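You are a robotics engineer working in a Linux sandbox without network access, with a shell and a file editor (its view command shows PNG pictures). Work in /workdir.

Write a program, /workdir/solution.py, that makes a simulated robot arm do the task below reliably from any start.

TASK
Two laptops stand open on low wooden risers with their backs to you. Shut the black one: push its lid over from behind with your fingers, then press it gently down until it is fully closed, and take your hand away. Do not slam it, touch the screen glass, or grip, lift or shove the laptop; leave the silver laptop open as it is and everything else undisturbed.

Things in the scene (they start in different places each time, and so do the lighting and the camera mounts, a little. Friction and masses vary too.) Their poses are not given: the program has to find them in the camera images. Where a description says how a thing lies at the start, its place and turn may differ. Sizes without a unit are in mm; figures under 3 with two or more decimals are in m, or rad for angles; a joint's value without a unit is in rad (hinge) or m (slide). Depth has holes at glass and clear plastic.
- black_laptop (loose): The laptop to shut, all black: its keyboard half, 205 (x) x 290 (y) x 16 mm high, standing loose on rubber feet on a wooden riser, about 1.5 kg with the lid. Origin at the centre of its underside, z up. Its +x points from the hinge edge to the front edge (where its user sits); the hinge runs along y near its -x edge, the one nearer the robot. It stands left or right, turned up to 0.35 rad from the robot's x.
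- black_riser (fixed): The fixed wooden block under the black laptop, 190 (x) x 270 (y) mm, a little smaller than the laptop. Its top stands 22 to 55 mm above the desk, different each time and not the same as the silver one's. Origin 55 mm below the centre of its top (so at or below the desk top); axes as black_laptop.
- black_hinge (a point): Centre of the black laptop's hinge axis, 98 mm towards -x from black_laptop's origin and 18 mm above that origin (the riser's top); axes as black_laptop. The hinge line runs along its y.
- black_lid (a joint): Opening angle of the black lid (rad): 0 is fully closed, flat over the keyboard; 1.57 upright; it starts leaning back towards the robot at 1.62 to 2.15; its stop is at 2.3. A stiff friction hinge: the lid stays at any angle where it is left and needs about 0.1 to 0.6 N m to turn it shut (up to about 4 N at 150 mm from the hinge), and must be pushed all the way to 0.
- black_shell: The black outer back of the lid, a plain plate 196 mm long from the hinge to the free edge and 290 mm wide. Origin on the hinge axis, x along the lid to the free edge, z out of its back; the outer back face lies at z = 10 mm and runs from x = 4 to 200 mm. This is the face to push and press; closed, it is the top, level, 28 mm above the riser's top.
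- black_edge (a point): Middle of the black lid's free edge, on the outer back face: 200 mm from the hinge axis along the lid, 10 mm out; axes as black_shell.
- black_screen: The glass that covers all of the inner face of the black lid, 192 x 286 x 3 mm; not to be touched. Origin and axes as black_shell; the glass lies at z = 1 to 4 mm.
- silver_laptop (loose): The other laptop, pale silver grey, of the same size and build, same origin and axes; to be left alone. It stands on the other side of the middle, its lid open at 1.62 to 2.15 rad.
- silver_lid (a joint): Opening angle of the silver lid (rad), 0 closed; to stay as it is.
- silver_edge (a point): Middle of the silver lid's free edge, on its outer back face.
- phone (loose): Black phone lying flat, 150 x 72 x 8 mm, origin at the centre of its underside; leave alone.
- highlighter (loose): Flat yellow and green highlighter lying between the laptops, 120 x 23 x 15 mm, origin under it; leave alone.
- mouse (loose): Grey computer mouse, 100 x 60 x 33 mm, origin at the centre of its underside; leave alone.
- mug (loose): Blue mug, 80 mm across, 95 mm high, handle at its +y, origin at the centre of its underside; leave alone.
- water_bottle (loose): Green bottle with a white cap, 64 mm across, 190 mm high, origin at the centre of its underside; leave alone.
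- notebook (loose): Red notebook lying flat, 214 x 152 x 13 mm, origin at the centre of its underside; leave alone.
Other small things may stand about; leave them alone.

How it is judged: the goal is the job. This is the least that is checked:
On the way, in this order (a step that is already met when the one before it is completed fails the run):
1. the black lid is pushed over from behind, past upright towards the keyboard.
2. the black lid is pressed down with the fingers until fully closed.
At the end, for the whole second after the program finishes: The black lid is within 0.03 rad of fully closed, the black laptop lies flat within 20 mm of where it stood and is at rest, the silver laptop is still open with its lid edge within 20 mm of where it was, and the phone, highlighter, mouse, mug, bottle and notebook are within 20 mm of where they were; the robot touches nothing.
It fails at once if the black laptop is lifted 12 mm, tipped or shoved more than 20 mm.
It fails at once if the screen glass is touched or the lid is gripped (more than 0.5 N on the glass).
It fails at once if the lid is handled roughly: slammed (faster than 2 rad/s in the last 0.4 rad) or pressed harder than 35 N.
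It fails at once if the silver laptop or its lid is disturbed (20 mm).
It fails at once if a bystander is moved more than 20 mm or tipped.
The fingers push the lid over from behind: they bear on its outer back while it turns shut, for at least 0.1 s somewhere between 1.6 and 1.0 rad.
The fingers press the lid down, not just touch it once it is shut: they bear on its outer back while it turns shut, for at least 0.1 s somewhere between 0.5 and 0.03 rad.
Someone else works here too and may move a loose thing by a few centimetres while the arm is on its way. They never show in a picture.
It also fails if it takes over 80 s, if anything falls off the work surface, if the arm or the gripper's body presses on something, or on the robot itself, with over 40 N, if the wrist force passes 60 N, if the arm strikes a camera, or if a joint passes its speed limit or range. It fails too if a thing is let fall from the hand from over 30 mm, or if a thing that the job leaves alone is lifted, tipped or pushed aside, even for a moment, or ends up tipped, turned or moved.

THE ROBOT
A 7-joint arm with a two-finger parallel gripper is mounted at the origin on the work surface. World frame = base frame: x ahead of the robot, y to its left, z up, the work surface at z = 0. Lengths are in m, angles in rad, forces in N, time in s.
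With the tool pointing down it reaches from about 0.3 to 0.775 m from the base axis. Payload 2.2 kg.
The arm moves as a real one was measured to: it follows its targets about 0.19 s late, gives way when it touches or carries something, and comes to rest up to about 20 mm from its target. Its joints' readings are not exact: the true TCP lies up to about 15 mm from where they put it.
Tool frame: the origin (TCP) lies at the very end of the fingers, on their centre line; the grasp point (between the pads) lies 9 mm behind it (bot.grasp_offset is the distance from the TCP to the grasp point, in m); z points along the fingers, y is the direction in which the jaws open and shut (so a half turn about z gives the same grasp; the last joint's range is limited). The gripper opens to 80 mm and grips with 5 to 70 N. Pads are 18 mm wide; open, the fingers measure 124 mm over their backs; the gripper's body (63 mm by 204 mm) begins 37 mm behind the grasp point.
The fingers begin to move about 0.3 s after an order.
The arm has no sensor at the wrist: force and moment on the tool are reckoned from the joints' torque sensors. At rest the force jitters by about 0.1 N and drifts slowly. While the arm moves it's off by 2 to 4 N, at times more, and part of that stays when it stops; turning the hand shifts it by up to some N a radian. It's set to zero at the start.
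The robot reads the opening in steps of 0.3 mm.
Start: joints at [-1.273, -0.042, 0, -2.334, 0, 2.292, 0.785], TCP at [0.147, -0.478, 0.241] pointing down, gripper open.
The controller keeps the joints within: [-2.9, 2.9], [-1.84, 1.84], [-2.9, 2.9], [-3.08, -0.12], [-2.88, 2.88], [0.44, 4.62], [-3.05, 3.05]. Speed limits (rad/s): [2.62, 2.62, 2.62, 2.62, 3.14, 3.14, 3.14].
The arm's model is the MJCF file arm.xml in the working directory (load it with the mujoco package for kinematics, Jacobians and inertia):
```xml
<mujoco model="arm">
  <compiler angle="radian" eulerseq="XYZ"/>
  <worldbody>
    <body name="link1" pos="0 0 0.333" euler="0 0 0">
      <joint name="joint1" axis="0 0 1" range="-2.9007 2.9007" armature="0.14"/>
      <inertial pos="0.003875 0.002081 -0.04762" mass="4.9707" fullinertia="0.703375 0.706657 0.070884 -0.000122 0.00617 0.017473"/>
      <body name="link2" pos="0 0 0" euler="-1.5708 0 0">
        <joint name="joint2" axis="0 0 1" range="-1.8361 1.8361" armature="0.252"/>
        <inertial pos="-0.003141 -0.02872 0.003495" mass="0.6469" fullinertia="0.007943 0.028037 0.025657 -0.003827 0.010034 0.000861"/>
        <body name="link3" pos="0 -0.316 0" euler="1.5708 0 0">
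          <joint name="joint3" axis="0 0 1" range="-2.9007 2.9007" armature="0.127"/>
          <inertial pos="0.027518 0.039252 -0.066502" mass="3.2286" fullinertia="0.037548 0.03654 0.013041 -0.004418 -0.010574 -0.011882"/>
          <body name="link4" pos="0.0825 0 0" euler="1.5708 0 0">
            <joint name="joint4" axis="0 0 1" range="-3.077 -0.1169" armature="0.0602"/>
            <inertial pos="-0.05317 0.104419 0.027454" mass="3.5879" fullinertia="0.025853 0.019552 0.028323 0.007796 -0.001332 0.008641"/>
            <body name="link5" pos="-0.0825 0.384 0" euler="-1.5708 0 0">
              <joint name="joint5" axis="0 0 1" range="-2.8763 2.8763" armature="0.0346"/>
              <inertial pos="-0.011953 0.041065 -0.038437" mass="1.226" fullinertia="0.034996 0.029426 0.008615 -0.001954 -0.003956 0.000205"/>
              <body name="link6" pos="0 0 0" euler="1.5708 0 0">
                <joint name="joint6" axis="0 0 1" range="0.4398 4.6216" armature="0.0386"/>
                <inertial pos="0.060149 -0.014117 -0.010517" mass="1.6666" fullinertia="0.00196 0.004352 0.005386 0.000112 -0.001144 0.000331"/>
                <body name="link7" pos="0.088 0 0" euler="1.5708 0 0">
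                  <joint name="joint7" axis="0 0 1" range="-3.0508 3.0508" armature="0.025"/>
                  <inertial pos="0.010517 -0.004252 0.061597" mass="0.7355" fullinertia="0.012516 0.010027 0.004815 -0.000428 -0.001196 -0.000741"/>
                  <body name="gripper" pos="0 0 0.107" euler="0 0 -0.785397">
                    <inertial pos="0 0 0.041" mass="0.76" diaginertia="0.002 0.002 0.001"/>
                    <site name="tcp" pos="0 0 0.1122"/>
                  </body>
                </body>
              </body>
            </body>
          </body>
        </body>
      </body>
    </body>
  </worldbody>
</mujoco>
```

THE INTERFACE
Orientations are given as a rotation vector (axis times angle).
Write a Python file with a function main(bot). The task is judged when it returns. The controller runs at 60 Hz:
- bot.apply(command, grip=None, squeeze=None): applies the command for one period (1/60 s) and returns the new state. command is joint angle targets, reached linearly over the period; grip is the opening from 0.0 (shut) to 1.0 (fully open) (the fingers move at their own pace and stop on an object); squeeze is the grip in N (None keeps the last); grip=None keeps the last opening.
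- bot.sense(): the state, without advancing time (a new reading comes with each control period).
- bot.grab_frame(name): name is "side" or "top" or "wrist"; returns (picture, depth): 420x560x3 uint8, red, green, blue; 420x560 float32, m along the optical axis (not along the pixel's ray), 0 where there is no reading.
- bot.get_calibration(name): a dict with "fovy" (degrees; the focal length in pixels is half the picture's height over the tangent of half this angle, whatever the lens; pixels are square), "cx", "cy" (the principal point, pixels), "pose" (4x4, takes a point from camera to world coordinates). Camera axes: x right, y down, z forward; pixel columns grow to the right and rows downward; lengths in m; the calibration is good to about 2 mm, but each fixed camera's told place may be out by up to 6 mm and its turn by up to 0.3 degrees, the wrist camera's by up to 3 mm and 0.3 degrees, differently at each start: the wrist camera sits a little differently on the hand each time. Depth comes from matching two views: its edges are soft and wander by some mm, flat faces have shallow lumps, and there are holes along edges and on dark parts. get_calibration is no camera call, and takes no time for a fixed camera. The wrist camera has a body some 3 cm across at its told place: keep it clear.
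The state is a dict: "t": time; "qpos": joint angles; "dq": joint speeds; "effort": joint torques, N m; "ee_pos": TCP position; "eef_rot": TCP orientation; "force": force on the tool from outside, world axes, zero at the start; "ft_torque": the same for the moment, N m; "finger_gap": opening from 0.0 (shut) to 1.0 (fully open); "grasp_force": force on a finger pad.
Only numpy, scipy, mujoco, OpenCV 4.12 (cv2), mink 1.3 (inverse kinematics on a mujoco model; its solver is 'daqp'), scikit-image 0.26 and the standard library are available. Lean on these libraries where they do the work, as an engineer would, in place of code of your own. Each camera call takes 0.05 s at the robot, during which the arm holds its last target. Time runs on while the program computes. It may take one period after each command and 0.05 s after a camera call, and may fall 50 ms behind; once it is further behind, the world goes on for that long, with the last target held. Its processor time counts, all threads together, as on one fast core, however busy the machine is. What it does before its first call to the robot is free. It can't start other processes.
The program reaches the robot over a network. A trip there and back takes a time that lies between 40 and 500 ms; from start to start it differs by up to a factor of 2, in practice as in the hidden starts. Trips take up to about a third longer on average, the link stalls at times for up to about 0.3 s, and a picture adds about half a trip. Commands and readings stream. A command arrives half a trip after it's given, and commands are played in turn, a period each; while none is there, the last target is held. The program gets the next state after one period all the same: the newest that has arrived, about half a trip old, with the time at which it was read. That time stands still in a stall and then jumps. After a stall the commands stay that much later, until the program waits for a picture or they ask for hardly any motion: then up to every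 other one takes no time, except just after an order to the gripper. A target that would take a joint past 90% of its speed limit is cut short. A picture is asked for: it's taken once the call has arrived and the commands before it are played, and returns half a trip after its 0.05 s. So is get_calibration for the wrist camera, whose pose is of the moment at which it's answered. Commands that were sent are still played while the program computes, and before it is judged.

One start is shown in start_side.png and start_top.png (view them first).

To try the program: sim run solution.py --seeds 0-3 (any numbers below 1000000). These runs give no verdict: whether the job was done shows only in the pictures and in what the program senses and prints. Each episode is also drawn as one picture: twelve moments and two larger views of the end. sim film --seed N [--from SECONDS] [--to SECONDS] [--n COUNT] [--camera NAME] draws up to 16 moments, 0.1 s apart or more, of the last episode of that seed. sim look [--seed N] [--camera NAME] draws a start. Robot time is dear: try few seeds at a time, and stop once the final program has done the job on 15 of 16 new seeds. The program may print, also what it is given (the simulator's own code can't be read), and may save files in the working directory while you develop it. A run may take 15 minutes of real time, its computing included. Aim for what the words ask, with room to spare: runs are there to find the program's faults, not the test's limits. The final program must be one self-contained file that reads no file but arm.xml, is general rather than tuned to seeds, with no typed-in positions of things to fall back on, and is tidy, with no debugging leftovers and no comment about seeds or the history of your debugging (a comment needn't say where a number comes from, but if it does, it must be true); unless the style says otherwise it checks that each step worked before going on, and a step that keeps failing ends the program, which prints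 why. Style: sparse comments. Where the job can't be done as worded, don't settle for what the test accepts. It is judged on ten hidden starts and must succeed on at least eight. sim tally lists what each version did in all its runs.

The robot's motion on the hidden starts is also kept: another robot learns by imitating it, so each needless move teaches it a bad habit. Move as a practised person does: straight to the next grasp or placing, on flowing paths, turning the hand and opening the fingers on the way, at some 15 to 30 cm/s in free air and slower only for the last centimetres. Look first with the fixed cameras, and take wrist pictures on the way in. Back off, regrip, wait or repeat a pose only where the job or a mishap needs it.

View /workdir/start_side.png

View /workdir/start_top.png

```bash
cd /workdir; ls -la; sim --help; sim run --help; sim look --help; sim film --help; nproc; python -c "import matplotlib; print(matplotlib.__version__)"
```

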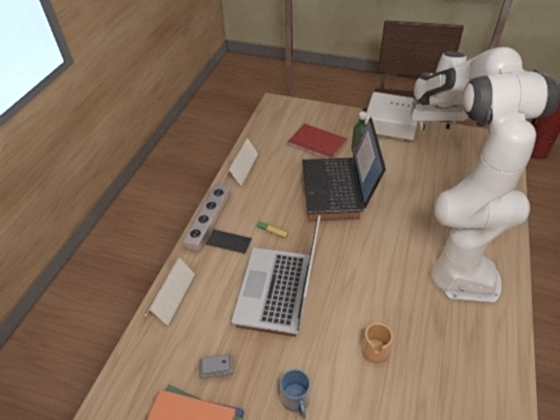

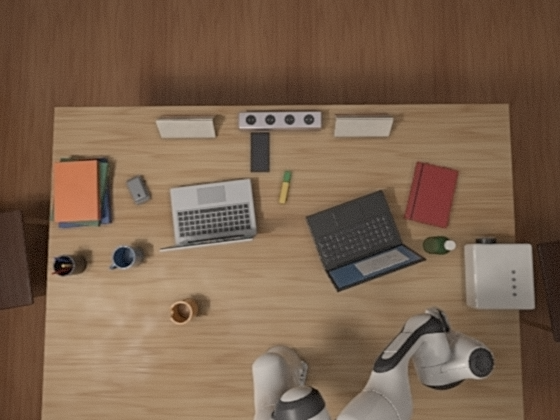

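```text
total 640
drwxr-xr-x  3 agent agent   4096 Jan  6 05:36 .
drwxr-xr-x 23 root  root    4096 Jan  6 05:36 ..
-rw-r--r--  1 agent agent   2538 Jan  1  1970 arm.xml
drwxr-xr-x  2 agent agent   4096 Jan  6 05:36 pics
-rw-r--r--  1 agent agent 311655 Jan  1  1970 start_side.png
-rw-r--r--  1 agent agent 323154 Jan  1  1970 start_top.png
usage: sim [-h] {run,look,film,tally} ...

positional arguments:
  {run,look,film,tally}

options:
  -h, --help            show this help message and exit
usage: sim run [-h] [--seeds SEEDS] [--film] program

positional arguments:
  program

options:
  -h, --help     show this help message and exit
  --seeds SEEDS
  --film
usage: sim look [-h] [--seed SEED] [--camera CAMERA]

options:
  -h, --help       show this help message and exit
  --seed SEED
  --camera CAMERA
usage: sim film [-h] [--seed SEED] [--from START] [--to STOP] [--n N]
                [--camera CAMERA]

options:
  -h, --help       show this help message and exit
  --seed SEED
  --from START
  --to STOP
  --n N
  --camera CAMERA
4
Traceback (most recent call last):
  File "<string>", line 1, in <module>
    import matplotlib; print(matplotlib.__version__)
    ^^^^^^^^^^^^^^^^^
ModuleNotFoundError: No module named 'matplotlib'
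```

```bash
cd /workdir; mkdir -p data; cat > cap.py <<'E'
import numpy as np, pickle, time, os
def main(bot):
    d={}
    print(bot.sense())
    for n in ("top","side","wrist"):
        d[n]=(*bot.grab_frame(n), bot.get_calibration(n))
        print(n, bot.sense()['t'], d[n][2])
    d['s']=bot.sense()
    i=len(os.listdir('data'))
    pickle.dump(d,open(f'data/c{i}_{os.getpid()}.pkl','wb'))
    print(i)
E
sim run cap.py --seeds 0-5; ls data pics
```

```text
seed 0: ran (3.0 s)
  peaks (forces smoothed over 0.04 s; joint_speed as a share of its limit): {'wrist_N': 0.06, 'joint_speed': 0.0}
  printed:
    {'t': 0.0, 'qpos': array([-1.27311275e+00, -3.54110954e-02,  1.24288947e-04, -2.33370470e+00,
           -6.48197872e-07,  2.29251959e+00,  7.85423897e-01]), 'dq': array([-0.00389969, -0.00175108, -0.00309554,  0.00057752,  0.00214784,
            0.00603279,  0.00032948]), 'effort': array([-8.81360125e-03, -2.77592258e+01, -2.50995629e-02,  2.10907388e+01,
            4.63699444e-01,  2.40928971e+00, -2.57531405e-02]), 'ee_pos': array([ 0.14660746, -0.47765013,  0.23827164]), 'eef_rot': array([-2.52363168,  1.86529022,  0.00729046]), 'force': array([0., 0., 0.]), 'ft_torque': array([-0.00207607, -0.00134288, -0.00312273]), 'grasp_force': 0.0, 'finger_gap': 0.9986086956521739}
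    top 0.325 {'fovy': 51.746572998413136, 'cx': 279.08471928722093, 'cy': 209.63110264494702, 'pose': array([[-7.34329730e-03, -9.94764257e-01,  1.01932080e-01,
             4.19575642e-01],
           [-9.99972273e-01,  7.17897280e-03, -1.97884852e-03,
            -1.64709989e-02],
           [ 1.23672015e-03, -1.01943785e-01, -9.94789392e-01,
             1.57403350e+00],
           [ 0.00000000e+00,  0.00000000e+00,  0.00000000e+00,
             1.00000000e+00]])}
    side 0.8 {'fovy': 47.804473345488795, 'cx': 286.5281098299333, 'cy': 209.1801847858673, 'pose': array([[-0.95033865, -0.23723474,  0.20143517,  0.24561497],
           [-0.310906  ,  0.69473739, -0.6485965 ,  1.00796498],
           [ 0.01392508, -0.67901372, -0.7339935 ,  1.30961983],
           [ 0.        ,  0.        ,  0.        ,  1.        ]])}
    wrist 1.575 {'fovy': 68.15512308966004, 'cx': 279.2417147467899, 'cy': 210.96251446981688, 'pose': array([[-9.56264816e-01, -2.69766616e-01, -1.13064470e-01,
             1.79852828e-01],
           [-2.92501161e-01,  8.83015995e-01,  3.67050164e-01,
            -5.55535096e-01],
           [ 8.19854703e-04,  3.84068647e-01, -9.23304177e-01,
             3.31269248e-01],
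           [ 0.00000000e+00,  0.00000000e+00,  0.00000000e+00,
             1.00000000e+00]])}
    0
seed 1: ran (3.67 s)
  peaks (forces smoothed over 0.04 s; joint_speed as a share of its limit): {'wrist_N': 0.06, 'joint_speed': 0.0}
  printed:
    {'t': 0.0, 'qpos': array([-1.27309742e+00, -3.53970440e-02,  1.02906560e-04, -2.33371996e+00,
            3.68301538e-06,  2.29256015e+00,  7.85393591e-01]), 'dq': array([-0.00333501, -0.000317  ,  0.00427181,  0.00391814,  0.00263257,
            0.00310167,  0.00143579]), 'effort': array([-7.55522582e-03, -2.77498623e+01, -2.05981830e-02,  2.11018850e+01,
            4.72040338e-01,  2.41288595e+00, -2.58997479e-02]), 'ee_pos': array([ 0.14660546, -0.47765207,  0.2382616 ]), 'eef_rot': array([-2.52365439,  1.86526525,  0.00727245]), 'force': array([0., 0., 0.]), 'ft_torque': array([ 0.00308154, -0.00705043,  0.00208594]), 'grasp_force': 0.0, 'finger_gap': 0.9986086956521739}
    top 0.475 {'fovy': 51.746572998413136, 'cx': 279.08471928722093, 'cy': 209.63110264494702, 'pose': array([[-0.02008357, -0.99380656,  0.10929398,  0.40206962],
           [-0.99979096,  0.02038208,  0.00161467, -0.00589845],
           [-0.0038323 , -0.10923871, -0.99400816,  1.5950929 ],
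           [ 0.        ,  0.        ,  0.        ,  1.        ]])}
    side 1.05 {'fovy': 47.804473345488795, 'cx': 286.5281098299333, 'cy': 209.1801847858673, 'pose': array([[-0.96039038, -0.19558614,  0.1984852 ,  0.24518167],
           [-0.27828124,  0.71020268, -0.64666196,  1.02229388],
           [-0.0144866 , -0.67628264, -0.73649978,  1.32403818],
           [ 0.        ,  0.        ,  0.        ,  1.        ]])}
    wrist 2.1667 {'fovy': 68.15512308966004, 'cx': 279.2417147467899, 'cy': 210.96251446981688, 'pose': array([[-9.56264762e-01, -2.69766799e-01, -1.13064494e-01,
             1.79849059e-01],
           [-2.92501340e-01,  8.83015988e-01,  3.67050040e-01,
            -5.55536197e-01],
           [ 8.19841734e-04,  3.84068535e-01, -9.23304223e-01,
             3.31271825e-01],
           [ 0.00000000e+00,  0.00000000e+00,  0.00000000e+00,
             1.00000000e+00]])}
    2
seed 2: ran (3.82 s)
  peaks (forces smoothed over 0.04 s; joint_speed as a share of its limit): {'wrist_N': 0.06, 'joint_speed': 0.0}
  printed:
    {'t': 0.0, 'qpos': array([-1.27307678e+00, -3.53965192e-02,  1.12767736e-04, -2.33370613e+00,
           -1.29982628e-05,  2.29257245e+00,  7.85403809e-01]), 'dq': array([ 0.00236902,  0.00122371,  0.00241668, -0.00223766,  0.00215587,
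            0.00113133,  0.00024213]), 'effort': array([-8.98252253e-03, -2.77584569e+01, -3.45926866e-02,  2.10906367e+01,
            4.66264677e-01,  2.40992520e+00, -3.58812552e-02]), 'ee_pos': array([ 0.14662075, -0.47765614,  0.23826833]), 'eef_rot': array([-2.52370427,  1.86524098,  0.00725228]), 'force': array([0., 0., 0.]), 'ft_torque': array([ 0.00077608,  0.00404884, -0.00220515]), 'grasp_force': 0.0, 'finger_gap': 0.9986086956521739}
    top 0.4333 {'fovy': 51.746572998413136, 'cx': 279.08471928722093, 'cy': 209.63110264494702, 'pose': array([[ 0.01456488, -0.99419825,  0.10657249,  0.41349901],
           [-0.99966725, -0.016748  , -0.01961852,  0.01105686],
           [ 0.02128958, -0.10625129, -0.99411137,  1.6004023 ],
           [ 0.        ,  0.        ,  0.        ,  1.        ]])}
    side 1.15 {'fovy': 47.804473345488795, 'cx': 286.5281098299333, 'cy': 209.1801847858673, 'pose': array([[-9.50150107e-01, -2.29954539e-01,  2.10560407e-01,
             2.41455113e-01],
           [-3.11790623e-01,  6.98206340e-01, -6.44433483e-01,
             1.02622513e+00],
           [ 1.17579360e-03, -6.77959303e-01, -7.35098498e-01,
             1.34579483e+00],
           [ 0.00000000e+00,  0.00000000e+00,  0.00000000e+00,
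             1.00000000e+00]])}
    wrist 2.3083 {'fovy': 68.15512308966004, 'cx': 279.2417147467899, 'cy': 210.96251446981688, 'pose': array([[-9.56264747e-01, -2.69766847e-01, -1.13064502e-01,
             1.79845579e-01],
           [-2.92501386e-01,  8.83015981e-01,  3.67050020e-01,
            -5.55536494e-01],
           [ 8.19835471e-04,  3.84068518e-01, -9.23304230e-01,
             3.31274273e-01],
           [ 0.00000000e+00,  0.00000000e+00,  0.00000000e+00,
             1.00000000e+00]])}
    1
seed 3: ran (4.02 s)
  peaks (forces smoothed over 0.04 s; joint_speed as a share of its limit): {'wrist_N': 0.06, 'joint_speed': 0.0}
  printed:
    {'t': 0.0, 'qpos': array([-1.27309165e+00, -3.53992779e-02,  9.74538308e-05, -2.33370787e+00,
            2.43187927e-05,  2.29255207e+00,  7.85408644e-01]), 'dq': array([ 0.00035335,  0.00198583, -0.00065953, -0.00133857,  0.00028503,
           -0.00217903, -0.00026145]), 'effort': array([ 5.23879077e-04, -2.77544584e+01, -2.97041021e-02,  2.10820854e+01,
            4.66021242e-01,  2.41536001e+00, -2.39455437e-02]), 'ee_pos': array([ 0.14660873, -0.47765466,  0.23826719]), 'eef_rot': array([-2.52362083,  1.86529588,  0.00725001]), 'force': array([0., 0., 0.]), 'ft_torque': array([-0.0020509 , -0.00285112, -0.00435986]), 'grasp_force': 0.0, 'finger_gap': 0.9986086956521739}
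    top 0.5333 {'fovy': 51.746572998413136, 'cx': 279.08471928722093, 'cy': 209.63110264494702, 'pose': array([[ 0.0233613 , -0.99638879,  0.08163107,  0.42652873],
           [-0.99971159, -0.02282823,  0.00745752, -0.0057414 ],
           [-0.0055671 , -0.08178174, -0.99663471,  1.60131264],
           [ 0.        ,  0.        ,  0.        ,  1.        ]])}
    side 1.2 {'fovy': 47.804473345488795, 'cx': 286.5281098299333, 'cy': 209.1801847858673, 'pose': array([[-0.95327386, -0.22154433,  0.20539488,  0.22516141],
           [-0.30201563,  0.68208514, -0.66599281,  1.03181932],
           [ 0.00745014, -0.696906  , -0.71712378,  1.31031538],
           [ 0.        ,  0.        ,  0.        ,  1.        ]])}
    wrist 2.5 {'fovy': 68.15512308966004, 'cx': 279.2417147467899, 'cy': 210.96251446981688, 'pose': array([[-9.56264743e-01, -2.69766844e-01, -1.13064544e-01,
             1.79850587e-01],
           [-2.92501400e-01,  8.83016011e-01,  3.67049936e-01,
            -5.55534372e-01],
           [ 8.19899650e-04,  3.84068450e-01, -9.23304258e-01,
             3.31271160e-01],
           [ 0.00000000e+00,  0.00000000e+00,  0.00000000e+00,
             1.00000000e+00]])}
    3
seed 4: ran (4.45 s)
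  peaks (forces smoothed over 0.04 s; joint_speed as a share of its limit): {'wrist_N': 0.06, 'joint_speed': 0.0}
  printed:
    {'t': 0.0, 'qpos': array([-1.27309381e+00, -3.53963985e-02,  1.08438129e-04, -2.33369558e+00,
            6.88134630e-06,  2.29255102e+00,  7.85375372e-01]), 'dq': array([-0.00115463, -0.00186662, -0.00167027,  0.00148824,  0.00176605,
           -0.00060299, -0.00027146]), 'effort': array([-5.62226497e-03, -2.77660349e+01, -3.31258319e-02,  2.10923538e+01,
            4.61761666e-01,  2.42225207e+00, -3.81495639e-02]), 'ee_pos': array([ 0.14661248, -0.4776583 ,  0.23827093]), 'eef_rot': array([-2.52368352,  1.86523753,  0.00725196]), 'force': array([0., 0., 0.]), 'ft_torque': array([ 0.00809808, -0.00581638,  0.00869642]), 'grasp_force': 0.0, 'finger_gap': 0.9986086956521739}
    top 0.5417 {'fovy': 51.746572998413136, 'cx': 279.08471928722093, 'cy': 209.63110264494702, 'pose': array([[ 0.01200629, -0.99367979,  0.11160791,  0.40312569],
           [-0.99986364, -0.01066494,  0.01260761, -0.01900135],
           [-0.01133764, -0.11174406, -0.99367234,  1.59848176],
           [ 0.        ,  0.        ,  0.        ,  1.        ]])}
    side 1.5667 {'fovy': 47.804473345488795, 'cx': 286.5281098299333, 'cy': 209.1801847858673, 'pose': array([[-0.9626044 , -0.20450553,  0.17768021,  0.26081487],
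           [-0.27087668,  0.71612071, -0.64327051,  0.99515076],
           [ 0.0043119 , -0.66734445, -0.74473673,  1.33858098],
           [ 0.        ,  0.        ,  0.        ,  1.        ]])}
    wrist 2.8833 {'fovy': 68.15512308966004, 'cx': 279.2417147467899, 'cy': 210.96251446981688, 'pose': array([[-9.56264802e-01, -2.69766672e-01, -1.13064458e-01,
             1.79848556e-01],
           [-2.92501209e-01,  8.83015984e-01,  3.67050154e-01,
            -5.55537235e-01],
           [ 8.19824627e-04,  3.84068633e-01, -9.23304182e-01,
             3.31271926e-01],
           [ 0.00000000e+00,  0.00000000e+00,  0.00000000e+00,
             1.00000000e+00]])}
    5
seed 5: ran (3.38 s)
  peaks (forces smoothed over 0.04 s; joint_speed as a share of its limit): {'wrist_N': 0.06, 'joint_speed': 0.0}
  printed:
    {'t': 0.0, 'qpos': array([-1.27309050e+00, -3.54126561e-02,  1.04451375e-04, -2.33373125e+00,
            9.79397881e-06,  2.29253176e+00,  7.85370728e-01]), 'dq': array([-0.00193218, -0.00357481,  0.00127679,  0.00051733,  0.00198715,
           -0.00469977, -0.00251033]), 'effort': array([-1.71676911e-03, -2.77683091e+01, -2.45440282e-02,  2.10777754e+01,
            4.60071999e-01,  2.40759979e+00, -2.19320344e-02]), 'ee_pos': array([ 0.14660735, -0.47764163,  0.2382621 ]), 'eef_rot': array([-2.52366533,  1.86522011,  0.00729853]), 'force': array([0., 0., 0.]), 'ft_torque': array([-0.00068438,  0.00183187,  0.00293651]), 'grasp_force': 0.0, 'finger_gap': 0.9986086956521739}
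    top 0.5 {'fovy': 51.746572998413136, 'cx': 279.08471928722093, 'cy': 209.63110264494702, 'pose': array([[-0.01617357, -0.99503494,  0.09820329,  0.41202291],
           [-0.99977907,  0.01477524, -0.01494981,  0.00594465],
           [ 0.01342461, -0.09842339, -0.99505408,  1.58615462],
           [ 0.        ,  0.        ,  0.        ,  1.        ]])}
    side 1.0667 {'fovy': 47.804473345488795, 'cx': 286.5281098299333, 'cy': 209.1801847858673, 'pose': array([[-0.95843946, -0.19478271,  0.20845503,  0.2282068 ],
           [-0.28462217,  0.70300669, -0.65174521,  1.01898289],
           [-0.01959658, -0.68398925, -0.72922883,  1.32948326],
           [ 0.        ,  0.        ,  0.        ,  1.        ]])}
    wrist 1.9 {'fovy': 68.15512308966004, 'cx': 279.2417147467899, 'cy': 210.96251446981688, 'pose': array([[-9.56264805e-01, -2.69766662e-01, -1.13064452e-01,
             1.79848091e-01],
           [-2.92501196e-01,  8.83016061e-01,  3.67049979e-01,
            -5.55535484e-01],
           [ 8.19879554e-04,  3.84068464e-01, -9.23304253e-01,
             3.31272660e-01],
           [ 0.00000000e+00,  0.00000000e+00,  0.00000000e+00,
             1.00000000e+00]])}
    4
6 run
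data:
c0_911.pkl
c1_915.pkl
c2_913.pkl
c3_912.pkl
c4_1494.pkl
c5_1491.pkl

pics:
```

```bash
cd /workdir; cat > viz.py <<'E'
import numpy as np, pickle, glob, cv2
def cloud(d,c):
    f=210/np.tan(np.radians(c['fovy'])/2)
    v,u=np.mgrid[:420,:560]
    p=np.stack([(u-c['cx'])/f*d,(v-c['cy'])/f*d,d],-1)
    return p@c['pose'][:3,:3].T+c['pose'][:3,3]
if __name__=='__main__':
  for cam in ('top','side'):
    rows=[]
    for f in sorted(glob.glob('data/c*.pkl')):
        im,d,c=pickle.load(open(f,'rb'))[cam]
        P=cloud(d,c)
        h=cv2.applyColorMap(np.clip((P[...,2]+.02)/.3*255,0,255).astype('u1'),cv2.COLORMAP_TURBO); h[d==0]=0
        rows.append(np.hstack([im[...,::-1],h]))
    cv2.imwrite(f'{cam}.png',np.hstack([np.vstack(rows[:3]),np.vstack(rows[3:6])]))
E
python viz.py
```

View /workdir/top.png

View /workdir/side.png

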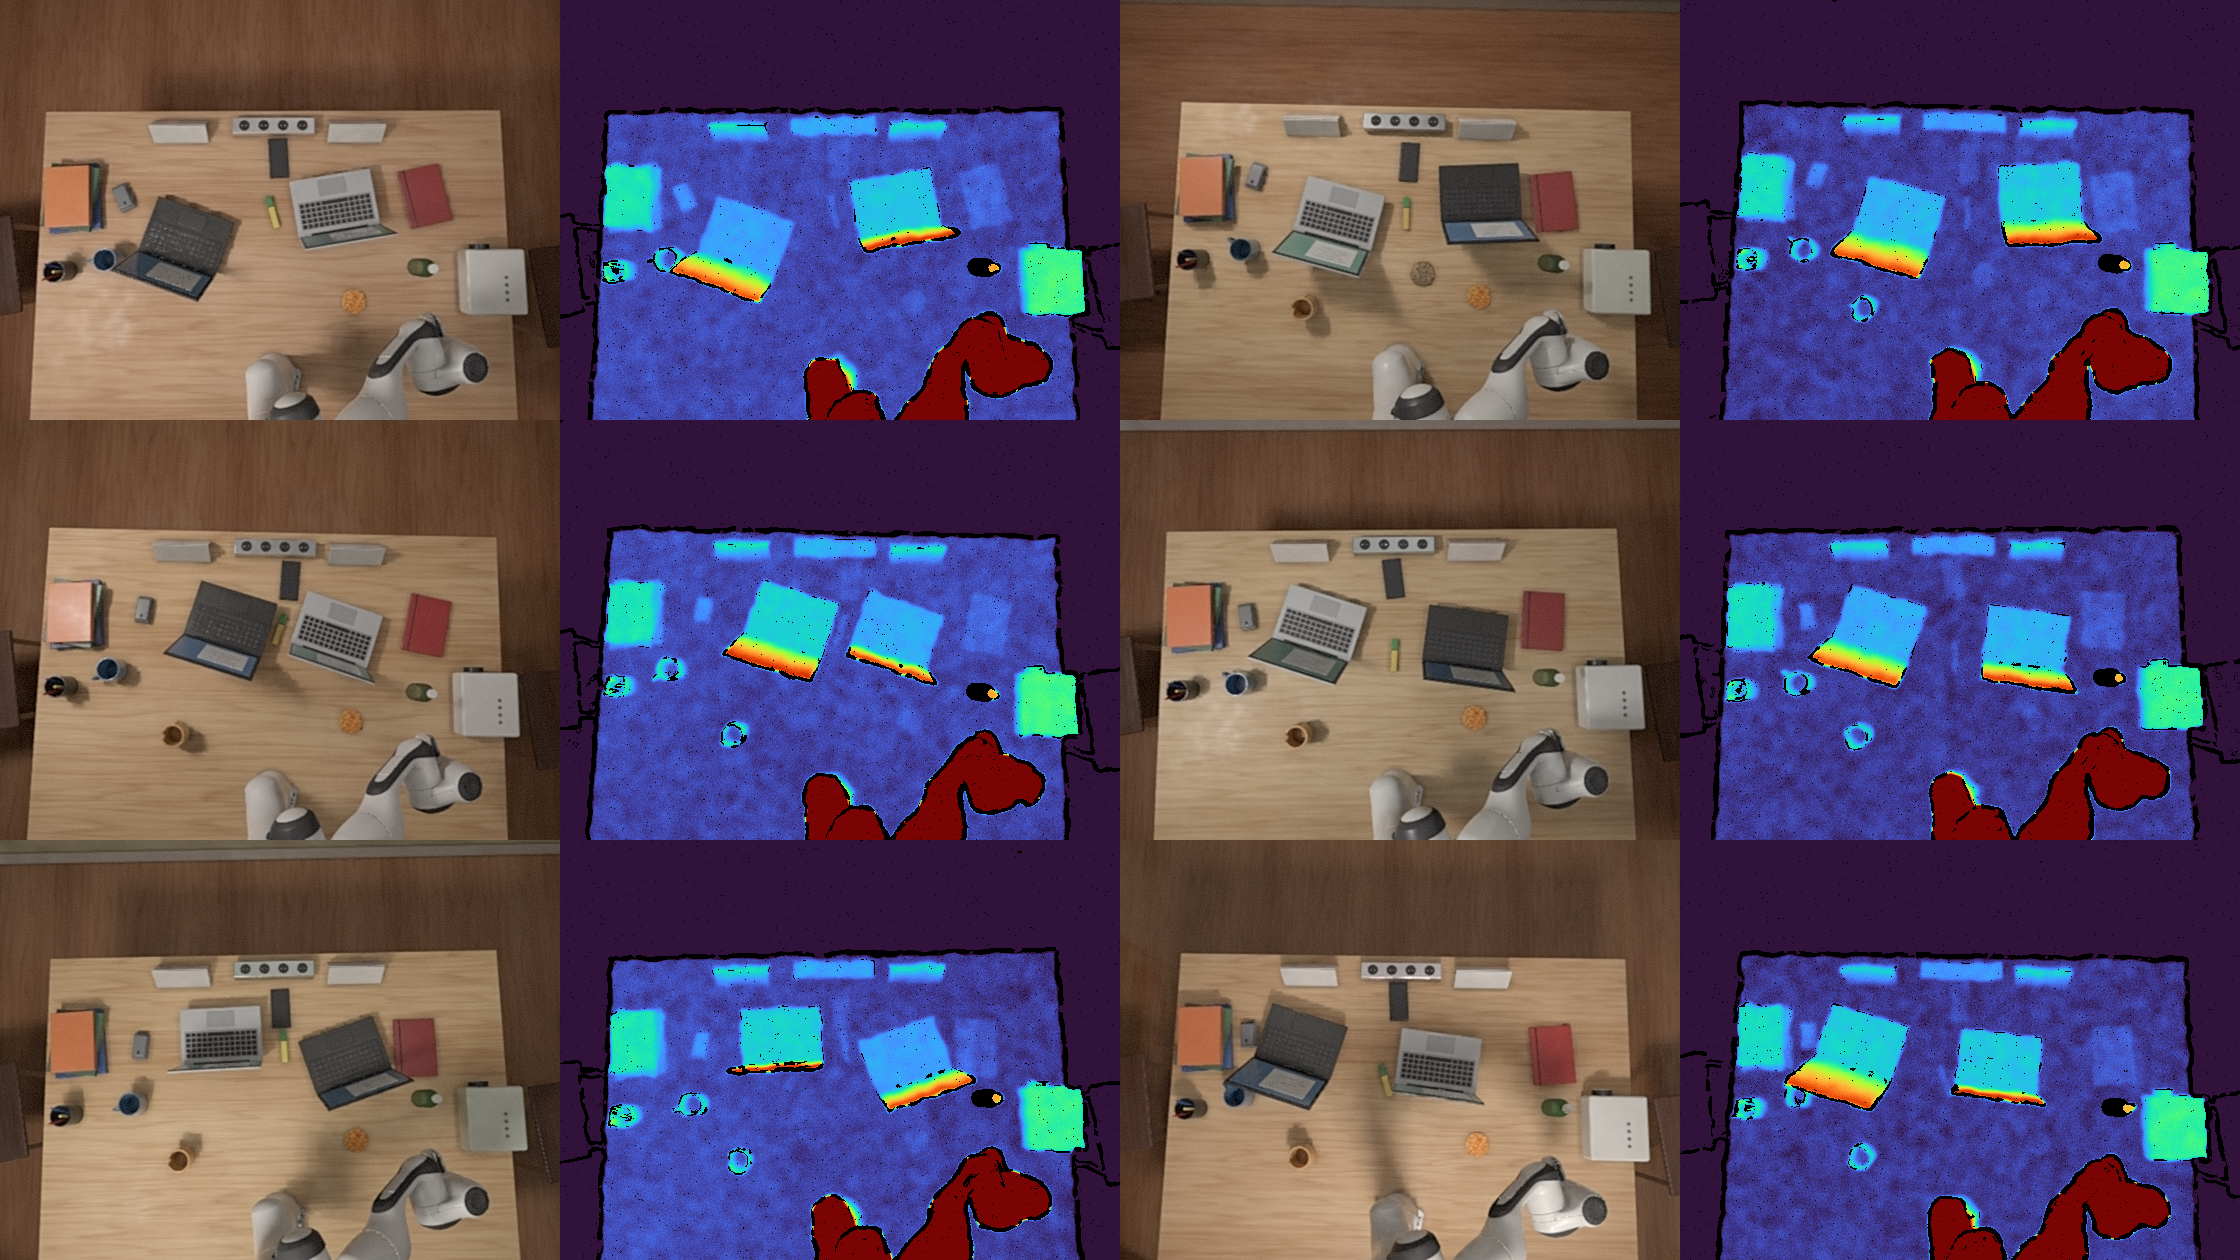

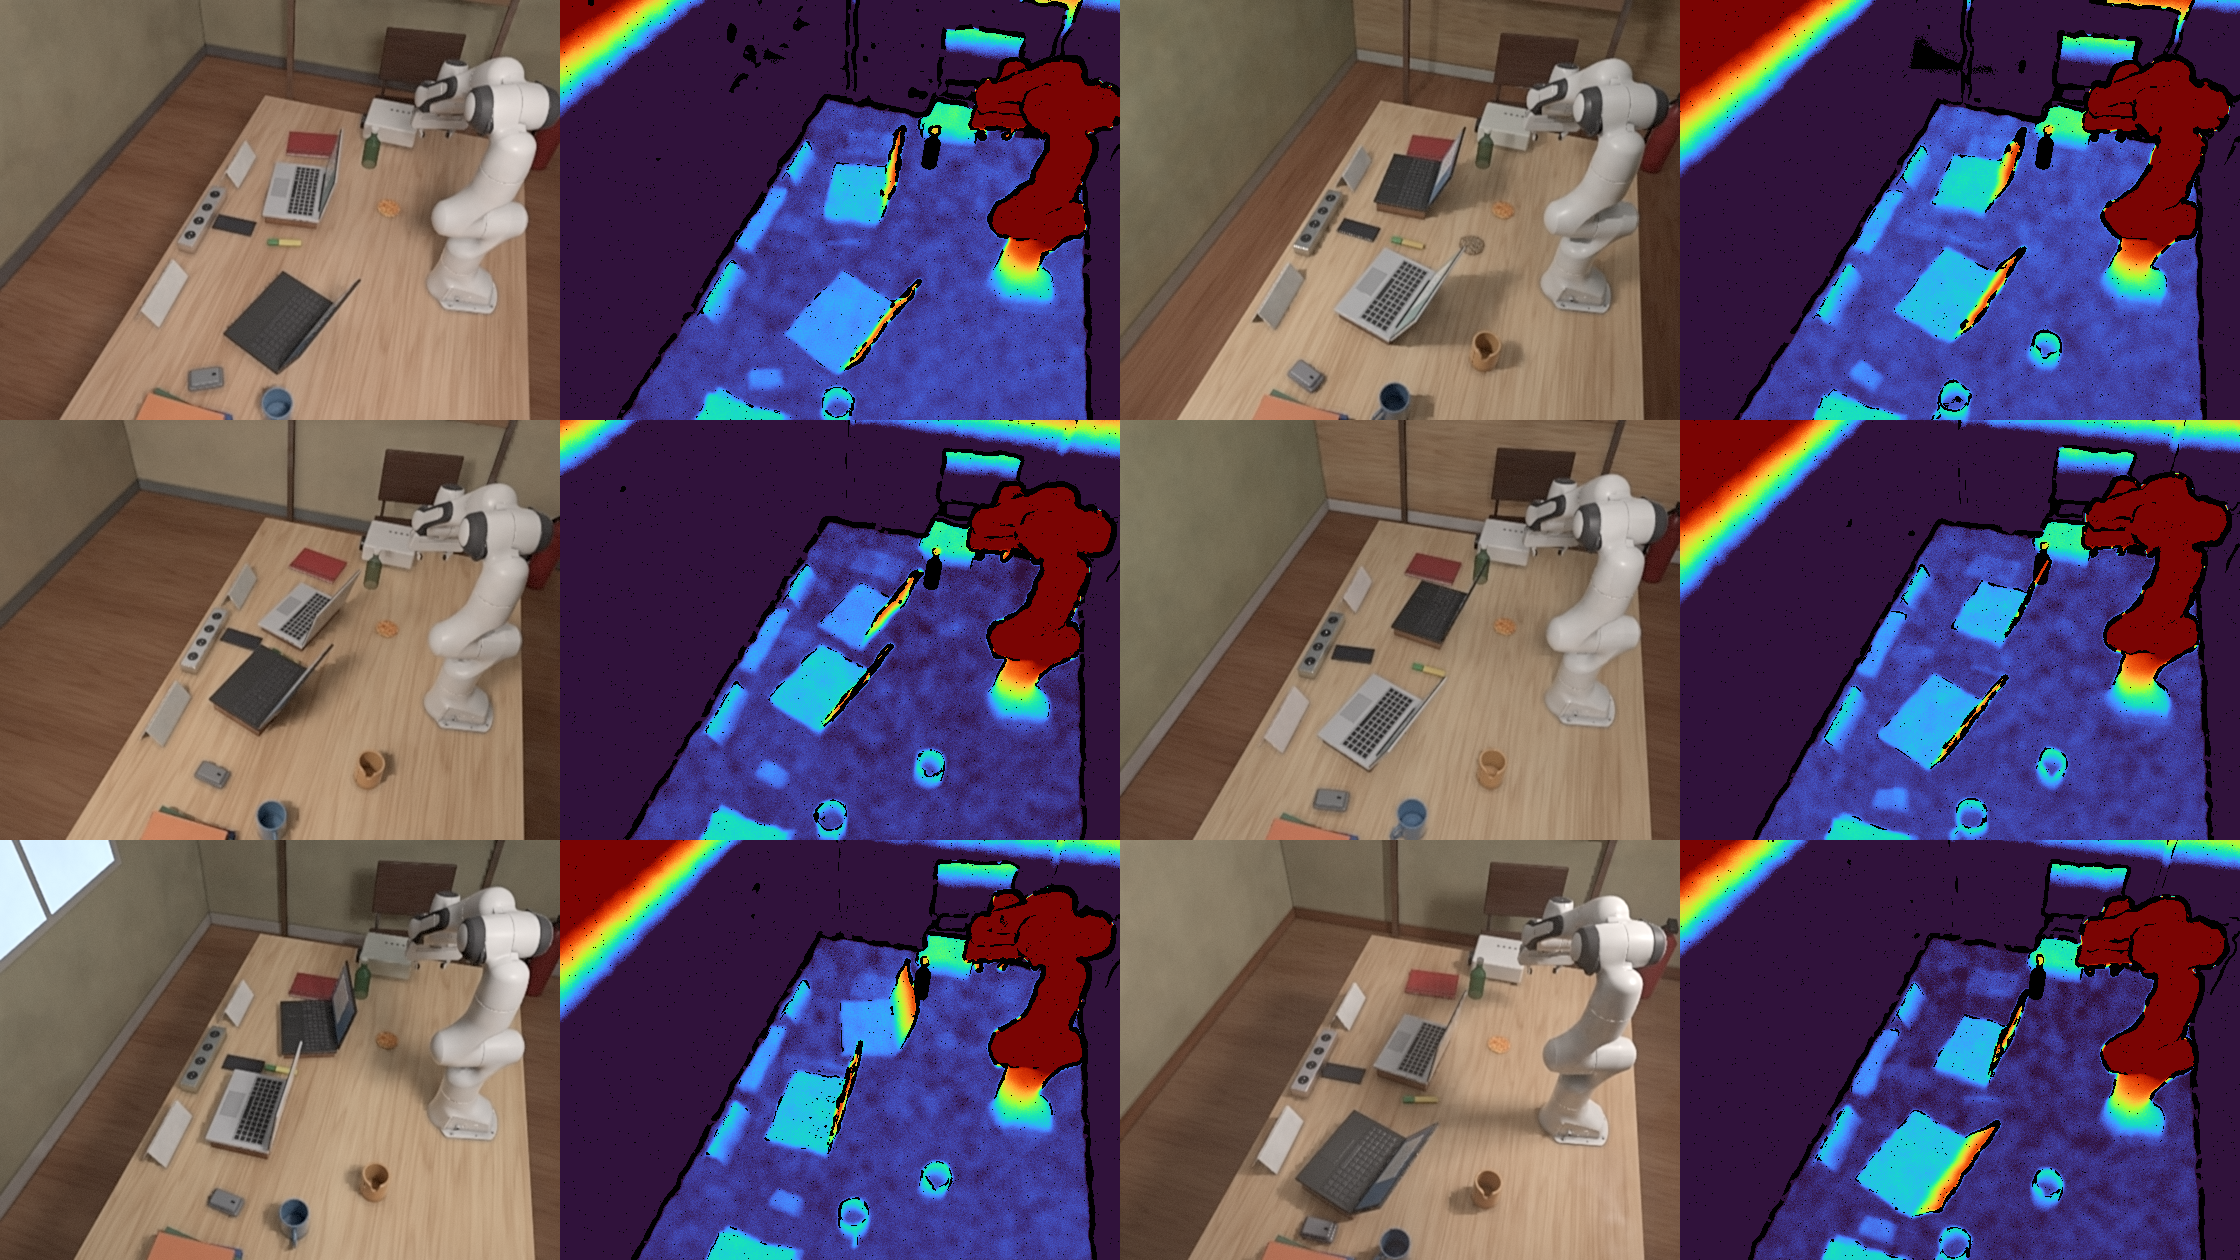

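```bash
cd /workdir; cat > per0.py <<'E'
import numpy as np, pickle, glob, cv2
from viz import cloud
from scipy import ndimage as ni
out=[]
for f in sorted(glob.glob('data/c*.pkl')):
    D=pickle.load(open(f,'rb'))
    for cam in('top','side'):
        im,d,c=D[cam];P=cloud(d,c)
        m=(d>0)&(abs(P[...,2])<.018)&(P[...,0]>.1)&(P[...,0]<.85)&(abs(P[...,1])<.7)
        p=P[m];A=np.c_[p[:,:2]-[.45,0],np.ones(len(p))];w=np.linalg.lstsq(A,p[:,2],rcond=None)[0]
        print(f,cam,w.round(4),np.std(A@w-p[:,2]).round(4))
    im,d,c=D['top'];P=cloud(d,c)
    m=(d>0)&(P[...,2]>.028)&(P[...,2]<.085)
    m=ni.binary_opening(ni.binary_closing(m),iterations=4)
    L,n=ni.label(m)
    for i in range(1,n+1):
        k=(L==i)&(d>0)
        if k.sum()<1500: continue
        p=P[k]; r=cv2.minAreaRect(p[:,:2].astype('f4'))
        print('   ',k.sum(),np.round(r[0],3),np.round(r[1],3),round(r[2],1),np.median(p[:,2]).round(3),np.median(im[k],0))
    out.append(D['wrist'][0][...,::-1]);out.append(cv2.applyColorMap((np.clip(D['wrist'][1]/.5,0,1)*255).astype('u1'),cv2.COLORMAP_TURBO))
cv2.imwrite('w.png',np.hstack(out[:2]))
from scipy.spatial.transform import Rotation as R
s=D['s'];T=np.eye(4);T[:3,:3]=R.from_rotvec(s['eef_rot']).as_matrix();T[:3,3]=s['ee_pos']
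print((np.linalg.inv(T)@D['wrist'][2]['pose']).round(4), D['wrist'][1][D['wrist'][1]>0].min())
E
python per0.py
```

View /workdir/w.png

```text
data/c0_911.pkl top [0.0017 0.0007 0.0031] 0.0051
data/c0_911.pkl side [-0.0021  0.0007  0.0001] 0.0051
    3475 [0.63  0.724] [0.206 0.253] 89.5 0.079 [196. 125.  86.]
    4675 [ 0.602 -0.217] [0.216 0.308] 9.6 0.06 [137. 134. 132.]
    4867 [0.482 0.314] [0.293 0.224] 68.9 0.043 [70. 67. 65.]
data/c1_915.pkl top [ 0.005  -0.0008  0.0031] 0.0052
data/c1_915.pkl side [ 0.0076  0.0004 -0.005 ] 0.0056
    3455 [0.629 0.722] [0.206 0.251] 88.7 0.077 [212. 161. 138.]
    4714 [0.621 0.156] [0.307 0.222] 72.8 0.067 [64. 61. 59.]
    4409 [ 0.585 -0.228] [0.297 0.221] 69.8 0.048 [127. 123. 121.]
data/c2_913.pkl top [-0.0006  0.0045  0.0019] 0.0054
data/c2_913.pkl side [ 0.0011 -0.0024 -0.0022] 0.0055
    4309 [0.633 0.209] [0.212 0.306] 1.7 0.067 [109. 106. 102.]
    3348 [0.614 0.731] [0.261 0.202] 0.6 0.078 [182. 109.  73.]
    4462 [ 0.547 -0.243] [0.216 0.299] 18.2 0.043 [66. 63. 60.]
data/c3_912.pkl top [ 0.0023 -0.0038 -0.0005] 0.0055
data/c3_912.pkl side [ 0.0022 -0.006   0.0039] 0.0048
    3205 [0.625 0.719] [0.197 0.248] 87.9 0.072 [182. 116.  83.]
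    4622 [ 0.625 -0.286] [0.223 0.307] 4.4 0.063 [53. 51. 49.]
    4635 [0.533 0.224] [0.296 0.226] 75.9 0.052 [136. 134. 131.]
data/c4_1494.pkl top [ 0.0024 -0.0006 -0.0024] 0.0058
data/c4_1494.pkl side [ 0.0042  0.0009 -0.0017] 0.0053
    3466 [0.623 0.719] [0.202 0.247] 89.2 0.072 [192. 117.  86.]
    4692 [0.591 0.271] [0.292 0.227] 71.1 0.048 [141. 139. 137.]
    4527 [ 0.529 -0.257] [0.303 0.22 ] 81.7 0.051 [56. 54. 52.]
data/c5_1491.pkl top [ 0.0004 -0.0012 -0.0028] 0.0058
data/c5_1491.pkl side [ 0.0024  0.0013 -0.0083] 0.0061
    3129 [0.622 0.723] [0.195 0.248] 87.9 0.072 [178. 103.  71.]
    4619 [0.604 0.36 ] [0.305 0.218] 73.2 0.065 [66. 63. 60.]
    4550 [ 0.542 -0.143] [0.305 0.219] 83.0 0.061 [111. 107. 103.]
[[-9.000e-04 -9.255e-01 -3.788e-01  8.370e-02]
 [ 1.000e+00 -1.200e-03  4.000e-04 -8.900e-03]
 [-8.000e-04 -3.788e-01  9.255e-01 -9.350e-02]
 [ 0.000e+00  0.000e+00  0.000e+00  1.000e+00]] 0.062887035
```

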